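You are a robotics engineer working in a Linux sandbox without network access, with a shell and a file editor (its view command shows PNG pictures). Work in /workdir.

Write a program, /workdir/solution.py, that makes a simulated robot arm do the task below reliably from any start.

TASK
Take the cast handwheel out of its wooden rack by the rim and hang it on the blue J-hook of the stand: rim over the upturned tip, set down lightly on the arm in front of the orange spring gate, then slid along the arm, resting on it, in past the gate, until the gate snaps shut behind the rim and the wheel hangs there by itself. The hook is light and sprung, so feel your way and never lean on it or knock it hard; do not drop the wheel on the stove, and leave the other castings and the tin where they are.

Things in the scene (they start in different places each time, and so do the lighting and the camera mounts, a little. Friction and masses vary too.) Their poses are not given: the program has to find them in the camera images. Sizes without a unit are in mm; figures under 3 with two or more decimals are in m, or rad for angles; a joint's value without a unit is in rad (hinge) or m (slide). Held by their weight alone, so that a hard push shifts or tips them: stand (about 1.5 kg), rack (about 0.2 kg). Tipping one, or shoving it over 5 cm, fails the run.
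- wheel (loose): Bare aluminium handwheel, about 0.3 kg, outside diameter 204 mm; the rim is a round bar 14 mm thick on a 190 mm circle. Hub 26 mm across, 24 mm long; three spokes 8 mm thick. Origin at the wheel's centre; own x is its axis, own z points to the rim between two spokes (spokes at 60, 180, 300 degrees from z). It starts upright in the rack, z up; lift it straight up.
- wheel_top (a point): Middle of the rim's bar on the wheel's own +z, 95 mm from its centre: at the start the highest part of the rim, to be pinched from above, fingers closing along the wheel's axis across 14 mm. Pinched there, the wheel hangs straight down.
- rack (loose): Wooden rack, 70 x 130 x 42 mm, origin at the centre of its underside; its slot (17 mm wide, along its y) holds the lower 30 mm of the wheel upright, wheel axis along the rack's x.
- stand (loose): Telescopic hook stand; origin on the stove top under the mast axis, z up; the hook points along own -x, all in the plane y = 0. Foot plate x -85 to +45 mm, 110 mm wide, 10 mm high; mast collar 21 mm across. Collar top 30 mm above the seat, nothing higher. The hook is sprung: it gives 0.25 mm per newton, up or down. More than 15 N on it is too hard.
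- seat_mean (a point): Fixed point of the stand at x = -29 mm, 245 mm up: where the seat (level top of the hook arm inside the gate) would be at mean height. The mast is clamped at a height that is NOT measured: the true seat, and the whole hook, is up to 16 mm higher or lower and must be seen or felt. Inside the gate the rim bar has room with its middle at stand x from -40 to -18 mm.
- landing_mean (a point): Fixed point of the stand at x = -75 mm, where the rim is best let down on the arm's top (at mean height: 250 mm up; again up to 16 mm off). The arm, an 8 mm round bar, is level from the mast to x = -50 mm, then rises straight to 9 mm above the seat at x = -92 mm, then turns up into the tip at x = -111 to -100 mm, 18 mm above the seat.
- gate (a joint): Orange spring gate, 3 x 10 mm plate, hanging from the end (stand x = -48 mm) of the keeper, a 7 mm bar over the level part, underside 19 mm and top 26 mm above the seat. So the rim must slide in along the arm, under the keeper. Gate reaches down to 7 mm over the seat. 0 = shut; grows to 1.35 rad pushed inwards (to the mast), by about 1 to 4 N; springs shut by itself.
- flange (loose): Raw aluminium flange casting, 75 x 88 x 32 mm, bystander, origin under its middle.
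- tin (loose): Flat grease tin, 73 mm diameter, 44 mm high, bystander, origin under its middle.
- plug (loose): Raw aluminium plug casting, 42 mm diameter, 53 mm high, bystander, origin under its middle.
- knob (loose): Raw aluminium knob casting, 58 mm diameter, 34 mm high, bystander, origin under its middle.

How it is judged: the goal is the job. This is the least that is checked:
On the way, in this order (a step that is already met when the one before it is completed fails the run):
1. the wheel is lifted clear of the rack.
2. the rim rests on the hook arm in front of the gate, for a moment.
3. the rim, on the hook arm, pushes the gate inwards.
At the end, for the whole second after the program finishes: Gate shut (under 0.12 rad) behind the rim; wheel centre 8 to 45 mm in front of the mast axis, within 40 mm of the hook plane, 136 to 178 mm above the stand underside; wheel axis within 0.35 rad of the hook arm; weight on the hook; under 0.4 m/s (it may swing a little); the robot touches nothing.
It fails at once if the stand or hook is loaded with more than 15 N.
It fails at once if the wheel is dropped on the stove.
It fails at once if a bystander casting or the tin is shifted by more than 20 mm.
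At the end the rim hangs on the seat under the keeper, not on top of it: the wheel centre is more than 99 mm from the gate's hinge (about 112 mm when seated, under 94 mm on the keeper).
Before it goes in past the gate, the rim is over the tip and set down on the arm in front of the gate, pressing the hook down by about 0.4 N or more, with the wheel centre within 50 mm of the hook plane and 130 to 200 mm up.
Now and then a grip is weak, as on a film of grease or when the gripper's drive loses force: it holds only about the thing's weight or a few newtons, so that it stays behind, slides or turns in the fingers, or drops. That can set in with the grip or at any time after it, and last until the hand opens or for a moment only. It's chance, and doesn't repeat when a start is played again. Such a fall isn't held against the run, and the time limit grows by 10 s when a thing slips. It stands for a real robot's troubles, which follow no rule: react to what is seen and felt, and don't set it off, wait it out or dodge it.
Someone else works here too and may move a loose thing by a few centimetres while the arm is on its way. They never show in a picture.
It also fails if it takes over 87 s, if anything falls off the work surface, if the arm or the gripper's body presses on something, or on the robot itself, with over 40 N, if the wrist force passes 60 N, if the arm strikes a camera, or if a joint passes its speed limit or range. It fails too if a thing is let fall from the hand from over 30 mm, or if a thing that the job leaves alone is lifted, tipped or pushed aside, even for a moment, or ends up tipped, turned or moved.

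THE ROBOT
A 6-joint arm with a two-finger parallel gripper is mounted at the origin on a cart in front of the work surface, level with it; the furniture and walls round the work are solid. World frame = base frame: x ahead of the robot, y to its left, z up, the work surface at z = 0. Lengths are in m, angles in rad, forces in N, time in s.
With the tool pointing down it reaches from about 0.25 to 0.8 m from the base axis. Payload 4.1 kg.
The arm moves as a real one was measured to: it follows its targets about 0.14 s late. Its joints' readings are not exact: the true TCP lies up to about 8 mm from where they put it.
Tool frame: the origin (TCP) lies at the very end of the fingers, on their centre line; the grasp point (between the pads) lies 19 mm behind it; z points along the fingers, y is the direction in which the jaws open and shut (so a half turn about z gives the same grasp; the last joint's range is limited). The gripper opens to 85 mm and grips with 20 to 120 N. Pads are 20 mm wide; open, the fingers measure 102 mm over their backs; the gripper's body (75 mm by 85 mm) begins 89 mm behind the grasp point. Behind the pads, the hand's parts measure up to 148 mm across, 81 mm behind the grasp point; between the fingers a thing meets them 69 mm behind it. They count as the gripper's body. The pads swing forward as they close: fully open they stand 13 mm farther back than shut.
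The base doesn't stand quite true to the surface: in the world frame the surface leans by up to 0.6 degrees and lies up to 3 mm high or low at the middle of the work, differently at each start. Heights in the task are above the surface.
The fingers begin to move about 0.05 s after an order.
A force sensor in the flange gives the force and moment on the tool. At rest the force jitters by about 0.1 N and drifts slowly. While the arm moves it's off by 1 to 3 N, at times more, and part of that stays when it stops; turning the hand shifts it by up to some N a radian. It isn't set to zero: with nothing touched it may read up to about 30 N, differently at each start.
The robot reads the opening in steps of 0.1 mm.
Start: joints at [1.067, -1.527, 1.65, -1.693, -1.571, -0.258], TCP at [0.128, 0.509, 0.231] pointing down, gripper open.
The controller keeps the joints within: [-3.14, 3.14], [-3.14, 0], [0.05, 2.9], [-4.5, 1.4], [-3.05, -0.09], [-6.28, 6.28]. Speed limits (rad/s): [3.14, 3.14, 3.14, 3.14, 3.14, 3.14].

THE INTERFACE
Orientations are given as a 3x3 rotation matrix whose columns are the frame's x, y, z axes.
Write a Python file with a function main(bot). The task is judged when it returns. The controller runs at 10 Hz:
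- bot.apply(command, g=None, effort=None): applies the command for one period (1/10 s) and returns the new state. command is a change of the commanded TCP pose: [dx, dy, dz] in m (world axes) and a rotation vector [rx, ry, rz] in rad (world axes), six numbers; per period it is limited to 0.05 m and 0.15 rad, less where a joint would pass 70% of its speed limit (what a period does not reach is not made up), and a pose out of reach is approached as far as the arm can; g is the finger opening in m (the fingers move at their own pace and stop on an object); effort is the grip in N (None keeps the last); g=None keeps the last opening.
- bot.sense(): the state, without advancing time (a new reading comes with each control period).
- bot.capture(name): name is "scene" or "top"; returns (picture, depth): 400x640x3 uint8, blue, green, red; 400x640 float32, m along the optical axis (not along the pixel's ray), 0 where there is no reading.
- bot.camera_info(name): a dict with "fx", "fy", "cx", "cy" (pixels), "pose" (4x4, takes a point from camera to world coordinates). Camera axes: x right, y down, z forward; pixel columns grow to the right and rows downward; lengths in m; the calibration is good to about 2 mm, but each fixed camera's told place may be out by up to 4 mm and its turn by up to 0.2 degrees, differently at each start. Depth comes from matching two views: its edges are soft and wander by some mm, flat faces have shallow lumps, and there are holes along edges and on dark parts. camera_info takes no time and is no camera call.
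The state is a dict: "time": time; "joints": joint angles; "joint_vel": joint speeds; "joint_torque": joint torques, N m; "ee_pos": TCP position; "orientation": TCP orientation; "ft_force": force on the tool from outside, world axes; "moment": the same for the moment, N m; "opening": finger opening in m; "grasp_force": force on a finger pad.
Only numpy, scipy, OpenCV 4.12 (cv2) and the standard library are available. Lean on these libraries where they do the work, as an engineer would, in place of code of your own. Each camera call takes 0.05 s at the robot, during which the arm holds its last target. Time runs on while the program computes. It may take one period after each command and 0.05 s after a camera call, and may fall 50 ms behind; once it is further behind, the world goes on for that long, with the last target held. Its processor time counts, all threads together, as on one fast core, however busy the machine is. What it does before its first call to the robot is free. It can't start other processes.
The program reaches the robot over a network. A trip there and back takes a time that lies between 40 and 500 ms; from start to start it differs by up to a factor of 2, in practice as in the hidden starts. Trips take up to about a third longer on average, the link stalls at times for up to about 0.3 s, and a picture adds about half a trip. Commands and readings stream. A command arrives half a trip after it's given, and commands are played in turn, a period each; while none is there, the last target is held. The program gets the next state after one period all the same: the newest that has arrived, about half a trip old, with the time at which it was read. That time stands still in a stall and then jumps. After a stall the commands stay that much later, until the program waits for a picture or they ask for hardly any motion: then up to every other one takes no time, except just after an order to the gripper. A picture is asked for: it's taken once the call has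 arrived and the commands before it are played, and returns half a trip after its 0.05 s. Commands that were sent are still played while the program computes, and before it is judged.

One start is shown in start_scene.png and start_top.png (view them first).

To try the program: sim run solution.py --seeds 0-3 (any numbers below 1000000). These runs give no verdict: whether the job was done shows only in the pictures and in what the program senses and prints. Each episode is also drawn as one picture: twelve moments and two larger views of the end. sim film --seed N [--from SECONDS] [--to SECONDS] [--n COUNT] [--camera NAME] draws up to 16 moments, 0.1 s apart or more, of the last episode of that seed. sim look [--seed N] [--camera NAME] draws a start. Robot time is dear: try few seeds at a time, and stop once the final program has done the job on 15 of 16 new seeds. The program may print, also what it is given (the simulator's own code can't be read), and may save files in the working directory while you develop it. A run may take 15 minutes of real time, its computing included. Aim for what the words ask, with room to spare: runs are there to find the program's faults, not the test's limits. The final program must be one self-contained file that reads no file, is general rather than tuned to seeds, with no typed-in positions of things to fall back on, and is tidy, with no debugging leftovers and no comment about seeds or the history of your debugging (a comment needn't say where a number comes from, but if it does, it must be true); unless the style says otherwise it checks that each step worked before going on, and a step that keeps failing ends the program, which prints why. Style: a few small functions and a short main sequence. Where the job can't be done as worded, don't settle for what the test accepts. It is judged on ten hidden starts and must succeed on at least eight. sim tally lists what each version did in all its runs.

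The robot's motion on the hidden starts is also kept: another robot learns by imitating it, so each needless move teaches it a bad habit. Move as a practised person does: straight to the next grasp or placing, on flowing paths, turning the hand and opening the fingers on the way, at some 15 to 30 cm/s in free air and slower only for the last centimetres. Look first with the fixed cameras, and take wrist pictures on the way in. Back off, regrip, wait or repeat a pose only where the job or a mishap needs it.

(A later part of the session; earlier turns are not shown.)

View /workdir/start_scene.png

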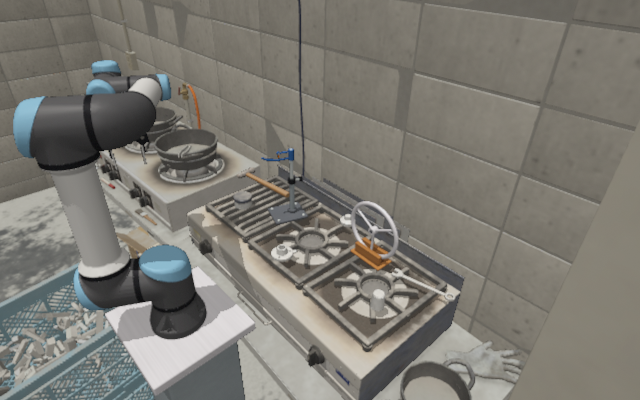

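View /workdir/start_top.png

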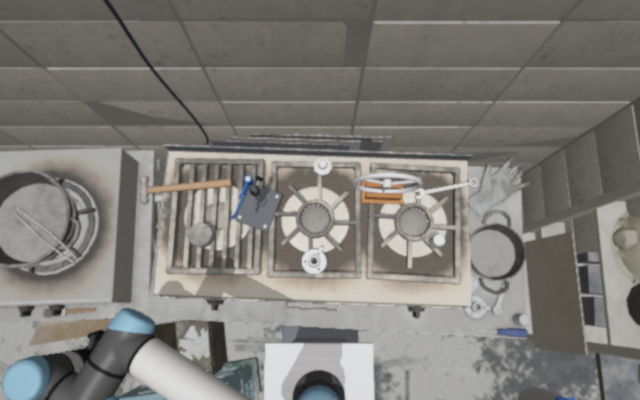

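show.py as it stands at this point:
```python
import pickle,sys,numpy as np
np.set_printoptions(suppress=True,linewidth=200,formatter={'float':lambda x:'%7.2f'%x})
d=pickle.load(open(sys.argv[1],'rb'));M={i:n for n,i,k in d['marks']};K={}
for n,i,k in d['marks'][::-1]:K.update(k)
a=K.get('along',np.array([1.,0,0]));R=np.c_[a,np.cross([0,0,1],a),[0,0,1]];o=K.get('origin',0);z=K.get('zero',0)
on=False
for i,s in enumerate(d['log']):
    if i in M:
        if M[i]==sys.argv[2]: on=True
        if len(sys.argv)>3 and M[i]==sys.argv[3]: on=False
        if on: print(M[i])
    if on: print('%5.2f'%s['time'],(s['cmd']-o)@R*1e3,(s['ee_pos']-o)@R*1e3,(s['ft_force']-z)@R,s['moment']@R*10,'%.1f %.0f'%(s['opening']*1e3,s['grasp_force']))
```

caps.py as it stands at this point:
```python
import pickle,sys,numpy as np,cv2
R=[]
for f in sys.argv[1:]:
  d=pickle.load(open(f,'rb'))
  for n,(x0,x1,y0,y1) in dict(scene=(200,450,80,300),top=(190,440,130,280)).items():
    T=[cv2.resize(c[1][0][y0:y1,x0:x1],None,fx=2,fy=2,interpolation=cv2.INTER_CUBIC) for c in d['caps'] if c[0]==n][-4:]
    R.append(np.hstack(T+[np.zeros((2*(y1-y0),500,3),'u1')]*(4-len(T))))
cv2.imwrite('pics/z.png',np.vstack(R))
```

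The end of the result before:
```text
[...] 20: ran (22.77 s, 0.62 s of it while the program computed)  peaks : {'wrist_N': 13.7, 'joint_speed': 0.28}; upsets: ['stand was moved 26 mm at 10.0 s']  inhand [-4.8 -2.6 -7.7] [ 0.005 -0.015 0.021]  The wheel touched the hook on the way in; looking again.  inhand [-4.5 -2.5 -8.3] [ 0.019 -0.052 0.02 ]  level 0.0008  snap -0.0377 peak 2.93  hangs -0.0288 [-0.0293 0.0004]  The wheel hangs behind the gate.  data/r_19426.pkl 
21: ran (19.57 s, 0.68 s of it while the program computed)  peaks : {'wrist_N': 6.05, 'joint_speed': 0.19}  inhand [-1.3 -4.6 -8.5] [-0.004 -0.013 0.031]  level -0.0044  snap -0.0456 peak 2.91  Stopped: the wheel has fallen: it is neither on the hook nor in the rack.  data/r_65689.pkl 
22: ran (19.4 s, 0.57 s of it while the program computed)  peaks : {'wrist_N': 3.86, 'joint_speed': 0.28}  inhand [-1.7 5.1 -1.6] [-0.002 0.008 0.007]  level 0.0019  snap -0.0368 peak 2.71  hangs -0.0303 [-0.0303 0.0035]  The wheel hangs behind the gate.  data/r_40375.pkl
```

```bash
cd /workdir; cp data/r_* keep/; awk '/^seed (13|16|20|21):/{p=1} p{print} /data\//{p=0}' o.txt | cut -c1-150; python3 show.py data/r_19426.pkl lift slide | awk 'NR>22 && NR<70' | cut -c1-125; for f in 29546 18956; do python3 show.py data/r_$f.pkl lift slide | awk '$1>10.45 && $1<11.3' | cut -c1-65;done; echo; python3 show.py data/r_65689.pkl lift | awk 'NR>55 && NR%3==0' | cut -c1-125; python3 caps.py data/r_{19426,65689}.pkl
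```

View /workdir/pics/z.png

```text
seed 13: ran (23.25 s, 0.53 s of it while the program computed)
  peaks (forces smoothed over 0.04 s; joint_speed as a share of its limit): {'wrist_N': 3.22, 'joint_speed': 0.29}; upsets: ['stand was moved 32 mm at
  printed:
    hook [0.6322 0.19   0.2449] -0.354 [-0.0024 -0.0026  0.0075  0.0029 -0.0004] 0.148
     wheel [ 0.5694 -0.132   0.1143] [ 0.986  -0.1667 -0.0024] 0.5363 off [-6.1 -4.7  0.3] [-5.8 -4.5 -0. ] [-0.001 -0.005 -0.002]
     wheel [ 0.5684 -0.1326  0.1143] [ 0.9869 -0.1615 -0.0023] 0.5405 off [-1.  -0.5 -0. ] [-1.  -0.5  0. ] [0.001 0.005 0.   ]
     follow [-0.0002 -0.0002 -0.0072] 0.14 0.141
     wheel [0.5132 0.2367 0.1929] [ 0.9305 -0.3662 -0.0051] 0.4528 off [-1.1 -3.3 -0. ] [-1.1 -3.3  0. ] [-0.007 -0.019 -0.005]
     follow [ 0.     -0.0001 -0.0004] 0.147 0.147
     range 0.16 [ 6.4  9.1 -6. ]
     inhand [ 3.6  7.1 -5.2] [-0.007 -0.017  0.001]
     follow [ 0.0061 -0.0288  0.0618] 0.15 0.604
     hover [-0.0751  0.0053  0.3145 -0.1969] False
     level -0.0038
     snap -0.0320 peak 2.55
     wheel [0.6115 0.172  0.1569] [ 0.9429 -0.3324 -0.0207] 0.5208 off [25.8 -5.1 -0. ] [25.8 -5.1 -0. ] [-0.015 -0.044 -0.021]
     follow [-0.0006 -0.0007  0.0125] 0.149 0.159
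     hangs -0.0269 [-0.0288  0.0025]
    The wheel hangs behind the gate.
    data/r_29546.pkl
seed 16: ran (21.05 s, 0.58 s of it while the program computed)
  peaks (forces smoothed over 0.04 s; joint_speed as a share of its limit): {'wrist_N': 3.75, 'joint_speed': 0.26}; upsets: ['stand was moved 20 mm at
  printed:
    hook [0.6038 0.157  0.2585] 0.243 [-0.0057 -0.0036  0.0107 -0.0095  0.0011] 0.137
     wheel [ 0.6098 -0.1985  0.1206] [ 0.9934 -0.1142  0.0026] 0.5014 off [-10.7  -7.9   6.6] [-3.5 -2.4  0. ] [0.012 0.079 0.003]
     wheel [ 0.6104 -0.1972  0.1206] [ 0.9945 -0.1029  0.0181] 0.5176 off [ 0.6  1.3 -0. ] [ 0.6  1.3 -0. ] [0.001 0.011 0.015]
     follow [ 0.0001 -0.0003 -0.0084] 0.119 0.12
     wheel [0.478  0.1358 0.2065] [0.9683 0.2486 0.0252] 0.4827 off [-0.2  3.8 -0. ] [-0.2  3.8  0. ] [-0.002  0.008  0.025]
     follow [-0.0001 -0.0004 -0.009 ] 0.129 0.129
     range 0.204 [ 1.   1.4 -1. ]
     inhand [0.6 3.6 0.9] [-0.006  0.02   0.045]
     follow [ 0.0178 -0.0042  0.0092] 0.128 0.53
     hover [-0.0751  0.0055 -0.1525 -0.7919] False
     level 0.0020
     snap -0.0329 peak 2.72
     wheel [0.5956 0.1492 0.1705] [0.9654 0.2608 0.0007] 0.4926 off [27.3 10.2 -0. ] [27.3 10.2  0. ] [-0.003  0.011  0.001]
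     follow [-0.0004 -0.0005  0.0032] 0.109 0.113
     hangs -0.0261 [-0.0261  0.003 ]
    The wheel hangs behind the gate.
    data/r_18956.pkl
seed 20: ran (22.77 s, 0.62 s of it while the program computed)
  peaks (forces smoothed over 0.04 s; joint_speed as a share of its limit): {'wrist_N': 13.7, 'joint_speed': 0.28}; upsets: ['stand was moved 26 mm at
  printed:
    hook [0.5793 0.1599 0.2342] 0.346 [-0.0075 -0.0026  0.0081  0.0029 -0.0002] 0.124
     wheel [ 0.5901 -0.1996  0.1209] [0.9998 0.0192 0.0108] 0.5547 off [-5.4 -3.9  6.9] [ 2.4  2.  -0. ] [0.    0.046 0.011]
     wheel [ 0.5904 -0.1997  0.1209] [0.9996 0.0208 0.0172] 0.5905 off [ 0.3 -0.1 -0. ] [ 0.3 -0.1  0. ] [-0.     0.002  0.006]
     follow [-0.0006 -0.0005 -0.0097] 0.162 0.165
     wheel [0.4456 0.1084 0.1822] [0.9441 0.3272 0.0399] 0.6112 off [-11.2 -13.7  -0. ] [-11.2 -13.7   0. ] [ 0.003 -0.012  0.04 ]
     follow [-0.0004 -0.0007 -0.0186] 0.128 0.132
     range 0.282 [ 7.1  9.4 -7. ]
     inhand [-4.8 -2.6 -7.7] [ 0.005 -0.015  0.021]
    The wheel touched the hook on the way in; looking again.
     wheel [0.4455 0.1081 0.1822] [0.946  0.3222 0.0372] 0.6266 off [-11.4 -14.   -0. ] [-11.4 -14.   -0. ] [ 0.005 -0.017  0.037]
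     follow [-0.02    0.0169  0.0342] 0.13 0.507
     range 0.282 [ 7.1  9.4 -7. ]
     inhand [-4.5 -2.5 -8.3] [ 0.019 -0.052  0.02 ]
     follow [-0.0005 -0.0005 -0.0133] 0.126 0.132
     hover [-0.0751  0.0052  0.6489 -0.297 ] False
     level 0.0008
     snap -0.0377 peak 2.93
     wheel [0.532  0.1663 0.1462] [ 0.9272  0.3745 -0.0054] 0.6869 off [23.7 10.   0. ] [23.7 10.  -0. ] [-0.001  0.003 -0.005]
     follow [-0.0014 -0.0016 -0.0041] 0.115 0.132
     hangs -0.0288 [-0.0293  0.0004]
    The wheel hangs behind the gate.
    data/r_19426.pkl
seed 21: ran (19.57 s, 0.68 s of it while the program computed)
  peaks (forces smoothed over 0.04 s; joint_speed as a share of its limit): {'wrist_N': 6.05, 'joint_speed': 0.19}
  printed:
    hook [ 0.6198 -0.1271  0.2173] -0.272 [ 0.0019  0.0008 -0.0129  0.0021 -0.003 ] 0.322
     wheel [0.6196 0.1648 0.1315] [ 0.9568 -0.2908  0.0047] 0.4555 off [-12.2 -25.   17.5] [ 6.6 -3.3 -0. ] [0.016 0.049 0.005]
     wheel [0.6197 0.1645 0.1315] [ 0.9605 -0.2781  0.013 ] 0.522 off [ 0.1 -0.3 -0. ] [ 0.1 -0.3 -0. ] [0.004 0.013 0.008]
     follow [0.0309 0.0271 0.0019] 0.139 0.401
     wheel [ 0.5175 -0.0732  0.1653] [ 0.957  -0.2892  0.0225] 0.4881 off [-11.5 -13.2  -0. ] [-11.5 -13.2   0. ] [-0.007 -0.022  0.023]
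     follow [0.0005 0.0001 0.0082] 0.132 0.133
     range 0.107 [ 8.9  9.  -9. ]
     inhand [-1.3 -4.6 -8.5] [-0.004 -0.013  0.031]
     follow [ 0.0011 -0.003   0.0605] 0.143 0.312
     hover [-0.0751  0.0053  0.3922 -0.6357] False
     level -0.0044
     snap -0.0456 peak 2.91
     wheel [ 0.6271 -0.1537  0.1293] [ 0.9394 -0.3341  0.0767] 0.2236 off [ 29.  -62.2  -0. ] [ 29.  -62.2   0. ] [-0.039 -0.126  0.077]
     wheel [0.5572 0.1624 0.1315] [ 0.9954 -0.0686  0.0669] 0.1971 off [-62.4  -2.4   0. ] [-62.4  -2.4   0. ] [0.039 0.222 0.062]
    Stopped: the wheel has fallen: it is neither on the hook nor in the rack.
    data/r_65689.pkl
 8.22 [-180.32  -35.66   31.85] [-180.27  -76.87   34.89] [   1.47    0.75    0.24] [  10.00   -0.26   -0.51] 8.1 86
 8.32 [-176.95  -18.14   30.36] [-180.31  -52.63   32.87] [  -0.17    0.95    0.44] [  11.64    0.20   -0.62] 8.1 86
 8.41 [-171.02   -5.81   29.31] [-178.86  -33.56   31.33] [  -0.17    0.63    0.23] [  12.46    0.40   -0.70] 8.1 86
 8.52 [-162.55    1.35   28.71] [-174.63  -16.12   29.92] [  -0.23    1.00   -0.77] [  13.43    0.64   -0.54] 8.1 86
 8.62 [-152.62    3.36   28.53] [-168.09   -5.21   29.06] [  -0.90    0.21   -0.73] [  13.86    0.54   -0.76] 8.1 86
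 8.72 [-144.10    3.36   28.53] [-159.53    0.66   28.59] [  -0.28    0.77   -0.49] [  13.50    0.08   -0.22] 8.1 86
 8.82 [-137.99    3.36   28.53] [-150.63    2.79   28.39] [  -0.46   -0.02   -0.20] [  13.08   -0.28    0.03] 8.1 86
 8.91 [-134.27    3.36   28.53] [-143.67    3.28   28.31] [  -0.50    0.23    0.47] [  12.67   -0.56    0.00] 8.1 86
 9.01 [-132.95    3.36   28.53] [-138.10    3.40   28.25] [   0.26   -0.10   -0.27] [  12.54   -0.53   -0.08] 8.1 86
 9.12 [-132.95    3.36   28.53] [-134.69    3.45   28.27] [   0.36   -0.43   -0.07] [  12.56   -0.48   -0.11] 8.1 86
 9.21 [-132.95    3.36   28.53] [-133.53    3.44   28.24] [  -0.02    0.06   -0.19] [  12.61   -0.12   -0.13] 8.1 86
tare
 9.61 [-132.10    2.89   29.28] [-133.07    3.45   28.27] [  -0.16   -0.00   -0.09] [  12.62    0.13   -0.33] 8.1 86
 9.71 [-128.60    1.76   31.03] [-132.65    3.22   28.62] [  -0.76   -0.08   -0.17] [  12.80    0.42   -0.64] 8.1 86
 9.81 [-121.91    0.64   32.78] [-130.67    2.56   29.68] [  -1.14    0.06   -0.06] [  12.65    0.73   -0.80] 8.1 86
 9.90 [-112.90    0.00   33.79] [-126.59    1.65   31.21] [  -0.79   -0.38    0.13] [  12.56    0.64   -0.79] 8.1 86
10.01 [-103.35   -0.00   33.79] [-118.93    0.70   32.77] [  -0.31   -0.47   -0.20] [  12.37    0.12   -0.58] 8.1 86
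10.11 [ -93.81   -0.00   33.79] [-110.16    0.28   33.49] [  -1.34   -0.27    0.03] [  12.65    1.86   -1.76] 8.1 86
10.21 [ -85.09   -0.00   33.35] [-100.82    0.14   33.59] [  -0.24   -0.44   -0.45] [  12.54   -0.53   -0.34] 8.1 86
10.30 [ -79.31   -0.00   31.39] [ -92.46    0.10   33.41] [  -0.06   -1.04   -0.05] [  12.50   -1.15   -0.05] 8.1 86
10.40 [ -76.58   -0.00   27.84] [ -84.79    0.08   32.40] [  -0.18   -0.53    0.72] [  12.39   -1.58    0.01] 8.1 86
10.51 [ -76.05   -0.00   23.14] [ -79.41    0.07   29.77] [   0.25   -0.72   -0.14] [  12.46   -1.56   -0.00] 8.1 86
10.60 [ -75.63   -0.00   18.39] [ -77.34    0.05   26.66] [  -1.53    0.02    1.57] [  11.41    3.29   -2.78] 8.1 88
10.71 [ -75.28   -0.00   14.46] [ -76.30    0.10   21.86] [  -0.77   -0.00    1.27] [  12.12    1.97   -1.98] 8.1 87
10.81 [ -75.07   -0.00   12.12] [ -75.78    0.01   17.76] [  -4.64    1.41    8.24] [   4.28   12.32   -7.29] 8.1 89
10.91 [ -75.78    0.01   17.76] [ -75.27   -0.22   15.22] [  -4.98    2.05   15.63] [  -6.72   16.09   -8.50] 8.1 91
11.00 [ -75.78    0.01   18.16] [ -75.38   -0.21   15.70] [  -3.76    1.18   13.60] [  -4.32   12.67   -6.68] 8.1 91
11.11 [ -75.78    0.01   19.54] [ -75.59   -0.12   17.79] [  -2.47   -0.33    7.36] [   1.40    5.44   -2.93] 8.1 90
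11.21 [ -76.17    0.01   21.65] [ -75.73   -0.08   18.79] [  -0.70   -0.45    4.69] [   4.84    1.58   -1.04] 8.1 89
11.31 [ -78.07    0.01   23.80] [ -75.99    0.03   20.07] [   0.24   -0.45    0.56] [  11.74   -1.75    0.19] 8.1 88
11.41 [ -81.53    0.01   25.96] [ -77.12    0.14   21.69] [  -0.64   -0.76   -1.12] [  14.50    1.06   -1.49] 8.1 87
11.50 [ -86.57    0.01   27.71] [ -79.08    0.13   23.65] [   0.75   -0.41   -0.45] [  12.39   -1.11   -0.25] 8.1 86
11.61 [ -93.17    0.01   28.49] [ -83.07    0.11   25.84] [   0.75   -0.23   -0.24] [  12.62   -1.32   -0.09] 8.1 86
11.71 [-100.96    0.01   28.53] [ -88.36    0.10   27.34] [   0.89   -0.52   -0.13] [  12.46   -1.42   -0.00] 8.1 86
11.81 [-108.81    0.01   28.53] [ -95.07    0.10   28.03] [   0.31    0.72   -0.26] [  12.57   -1.05   -0.21] 8.1 86
11.91 [-116.52    0.15   28.53] [-102.59    0.10   28.24] [   1.84    0.62   -0.09] [  13.02   -4.50    1.71] 8.1 87
12.01 [-122.92    0.82   28.53] [-110.19    0.22   28.37] [   1.67    0.63   -0.34] [  15.32   -4.78    1.72] 8.1 88
12.10 [-127.74    1.49   28.53] [-116.92    0.49   28.33] [   0.34   -0.29   -0.02] [  12.37   -0.53   -0.45] 8.1 86
12.21 [-131.00    2.16   28.53] [-123.49    1.09   28.33] [   0.33   -0.33   -0.15] [  12.53   -0.20   -0.46] 8.1 86
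12.30 [-132.69    2.83   28.53] [-127.68    1.69   28.33] [  -0.11   -0.65   -0.13] [  12.57    0.01   -0.46] 8.1 86
12.41 [-132.95    3.36   28.53] [-130.97    2.40   28.32] [  -0.12   -0.21   -0.38] [  12.64    0.36   -0.50] 8.1 86
12.50 [-132.95    3.36   28.53] [-132.34    2.97   28.35] [  -0.14   -0.10   -0.81] [  12.69    0.42   -0.45] 8.1 86
12.61 [-132.95    3.36   28.53] [-132.92    3.35   28.31] [   0.12   -0.04   -0.36] [  12.75    0.18   -0.39] 8.1 86
12.70 [-132.95    3.36   28.53] [-133.03    3.43   28.28] [   0.27   -0.25   -0.36] [  12.64   -0.05   -0.32] 8.1 86
tare
13.08 [-132.51    4.62   29.01] [-133.06    3.47   28.27] [   0.17   -0.05   -0.27] [  12.52    0.08   -0.27] 8.1 86
13.19 [-131.02    8.75   30.60] [-132.87    4.09   28.50] [  -0.10   -0.71   -0.65] [  12.14    0.12   -0.35] 8.1 86
10.48 [ -87.76    0.00   33.61] [-106.31    1.36   33.41] [  -0.1
10.58 [ -80.81    0.00   32.03] [ -97.61    0.46   33.49] [  -0.2
10.68 [ -77.04    0.00   28.78] [ -88.93    0.20   33.07] [  -0.1
10.79 [ -76.13    0.00   24.05] [ -81.73    0.12   31.19] [   0.4
10.88 [ -75.69   -0.00   19.07] [ -78.23    0.06   28.17] [   0.0
10.99 [ -75.31    0.00   14.84] [ -76.50    0.04   23.43] [  -0.2
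11.09 [ -75.08    0.00   12.27] [ -75.91    0.04   19.68] [  -0.4
11.19 [ -75.00    0.00   11.36] [ -75.54    0.07   16.21] [   0.3
11.29 [ -75.00    0.00   11.36] [ -75.26    0.06   13.35] [   0.1
10.46 [ -93.79   -0.00   33.79] [-109.92    0.69   33.88] [   0.2
10.56 [ -85.08   -0.00   33.35] [-100.73    0.25   33.72] [  -0.3
10.65 [ -79.30   -0.00   31.39] [ -92.38    0.13   33.48] [   1.3
10.75 [ -76.57   -0.00   27.84] [ -84.72    0.08   32.42] [   0.6
10.85 [ -76.05   -0.00   23.14] [ -79.65    0.06   30.02] [   0.5
10.95 [ -75.63   -0.00   18.38] [ -77.18    0.05   26.34] [   0.1
11.06 [ -75.28   -0.00   14.46] [ -76.15    0.05   21.47] [   0.3
11.15 [ -75.07   -0.00   12.11] [ -75.70    0.07   17.51] [   0.3
11.26 [ -75.00   -0.00   11.36] [ -75.35    0.08   13.91] [   0.3

10.97 [ -72.96   -7.11    9.66] [ -73.10   -7.00   10.29] [   0.21    0.06    0.51] [  14.27   -2.74   -0.93] 7.1 80
11.27 [ -72.96   -7.11    8.16] [ -73.11   -7.00    8.94] [   0.43    0.19    0.61] [  14.13   -2.87   -0.76] 7.1 80
11.57 [ -72.96   -7.11    6.66] [ -73.11   -6.99    7.44] [   0.34    0.24    0.60] [  14.16   -2.69   -0.90] 7.1 80
11.87 [ -72.96   -7.11    5.16] [ -73.11   -7.00    5.93] [   0.17   -0.26    0.67] [  14.18   -2.85   -0.81] 7.1 80
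12.16 [ -72.96   -7.11    3.66] [ -73.11   -7.00    4.48] [   0.12   -0.10    0.41] [  14.30   -2.89   -0.78] 7.1 80
12.47 [ -72.96   -7.11    2.16] [ -73.11   -7.00    2.94] [   0.59    0.25    0.43] [  14.11   -2.68   -0.86] 7.1 80
12.77 [ -72.96   -7.11    0.66] [ -73.11   -7.00    1.44] [   0.37    0.16    0.75] [  14.14   -2.88   -0.88] 7.1 80
13.07 [ -72.96   -7.11    0.64] [ -72.94   -7.02    0.35] [   0.02    1.13    6.43] [   8.67   -1.23   -1.27] 7.1 81
13.37 [ -72.96   -7.11    1.07] [ -73.05   -6.99    0.63] [   0.40    0.08    0.87] [  13.55   -2.80   -0.87] 7.1 80
13.67 [ -72.96   -7.11    0.34] [ -73.06   -7.02    0.52] [   0.54    0.24    2.53] [  12.16   -1.88   -1.01] 7.1 80
13.87 [ -70.56   -6.97    0.10] [ -72.86   -7.02    0.38] [   0.32    0.68    4.62] [   9.97   -0.96   -1.17] 7.1 80
14.17 [ -66.97   -6.75   -0.20] [ -69.91   -6.87    0.07] [   0.15    0.40    4.77] [   7.90    1.26   -2.09] 7.1 80
14.47 [ -63.38   -6.53   -0.53] [ -66.31   -6.71   -0.20] [  -0.53    0.26    5.72] [   5.66    2.49   -2.50] 7.1 80
14.77 [ -59.78   -6.32   -0.53] [ -62.71   -6.53   -0.37] [  -1.09   -0.19    6.00] [   4.58    2.89   -2.64] 7.1 80
15.07 [ -56.19   -6.10   -0.63] [ -59.12   -6.32   -0.41] [  -1.03   -0.33    5.68] [   4.30    2.84   -2.66] 7.1 80
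15.37 [ -52.60   -5.88   -0.71] [ -55.52   -6.12   -0.49] [  -0.79    0.26    6.12] [   3.41    3.19   -2.80] 7.1 80
15.67 [ -49.00   -5.66   -0.68] [ -51.93   -5.91   -0.53] [  -0.65    0.06    6.45] [   3.22    3.32   -2.74] 7.1 80
15.97 [ -45.41   -5.45   -0.06] [ -48.34   -5.68   -0.48] [  -0.62    0.20    5.41] [   3.98    2.38   -2.36] 7.1 80
16.27 [ -41.82   -5.23    0.16] [ -44.77   -5.43   -0.07] [  -0.23    0.06    3.17] [   7.65    0.16   -1.69] 7.1 80
16.56 [ -38.22   -5.01    0.14] [ -41.43   -5.18   -0.07] [  -2.48   -0.42    3.80] [   7.88    6.24   -5.86] 7.1 80
open
17.07 [ -42.43   -5.27    0.23] [ -42.33   -5.26    0.21] [   0.46    0.16    3.88] [   7.75   -2.22   -0.85] 20.6 0
17.37 [ -41.56    3.65   16.53] [ -42.41   -4.54    1.53] [   0.04   -0.05    3.10] [   7.79   -2.21   -0.82] 51.7 0
17.67 [ -39.57   24.16   54.03] [ -40.95    8.49   25.33] [   0.89   -0.85    2.88] [   7.87   -2.13   -0.64] 55.0 0
```

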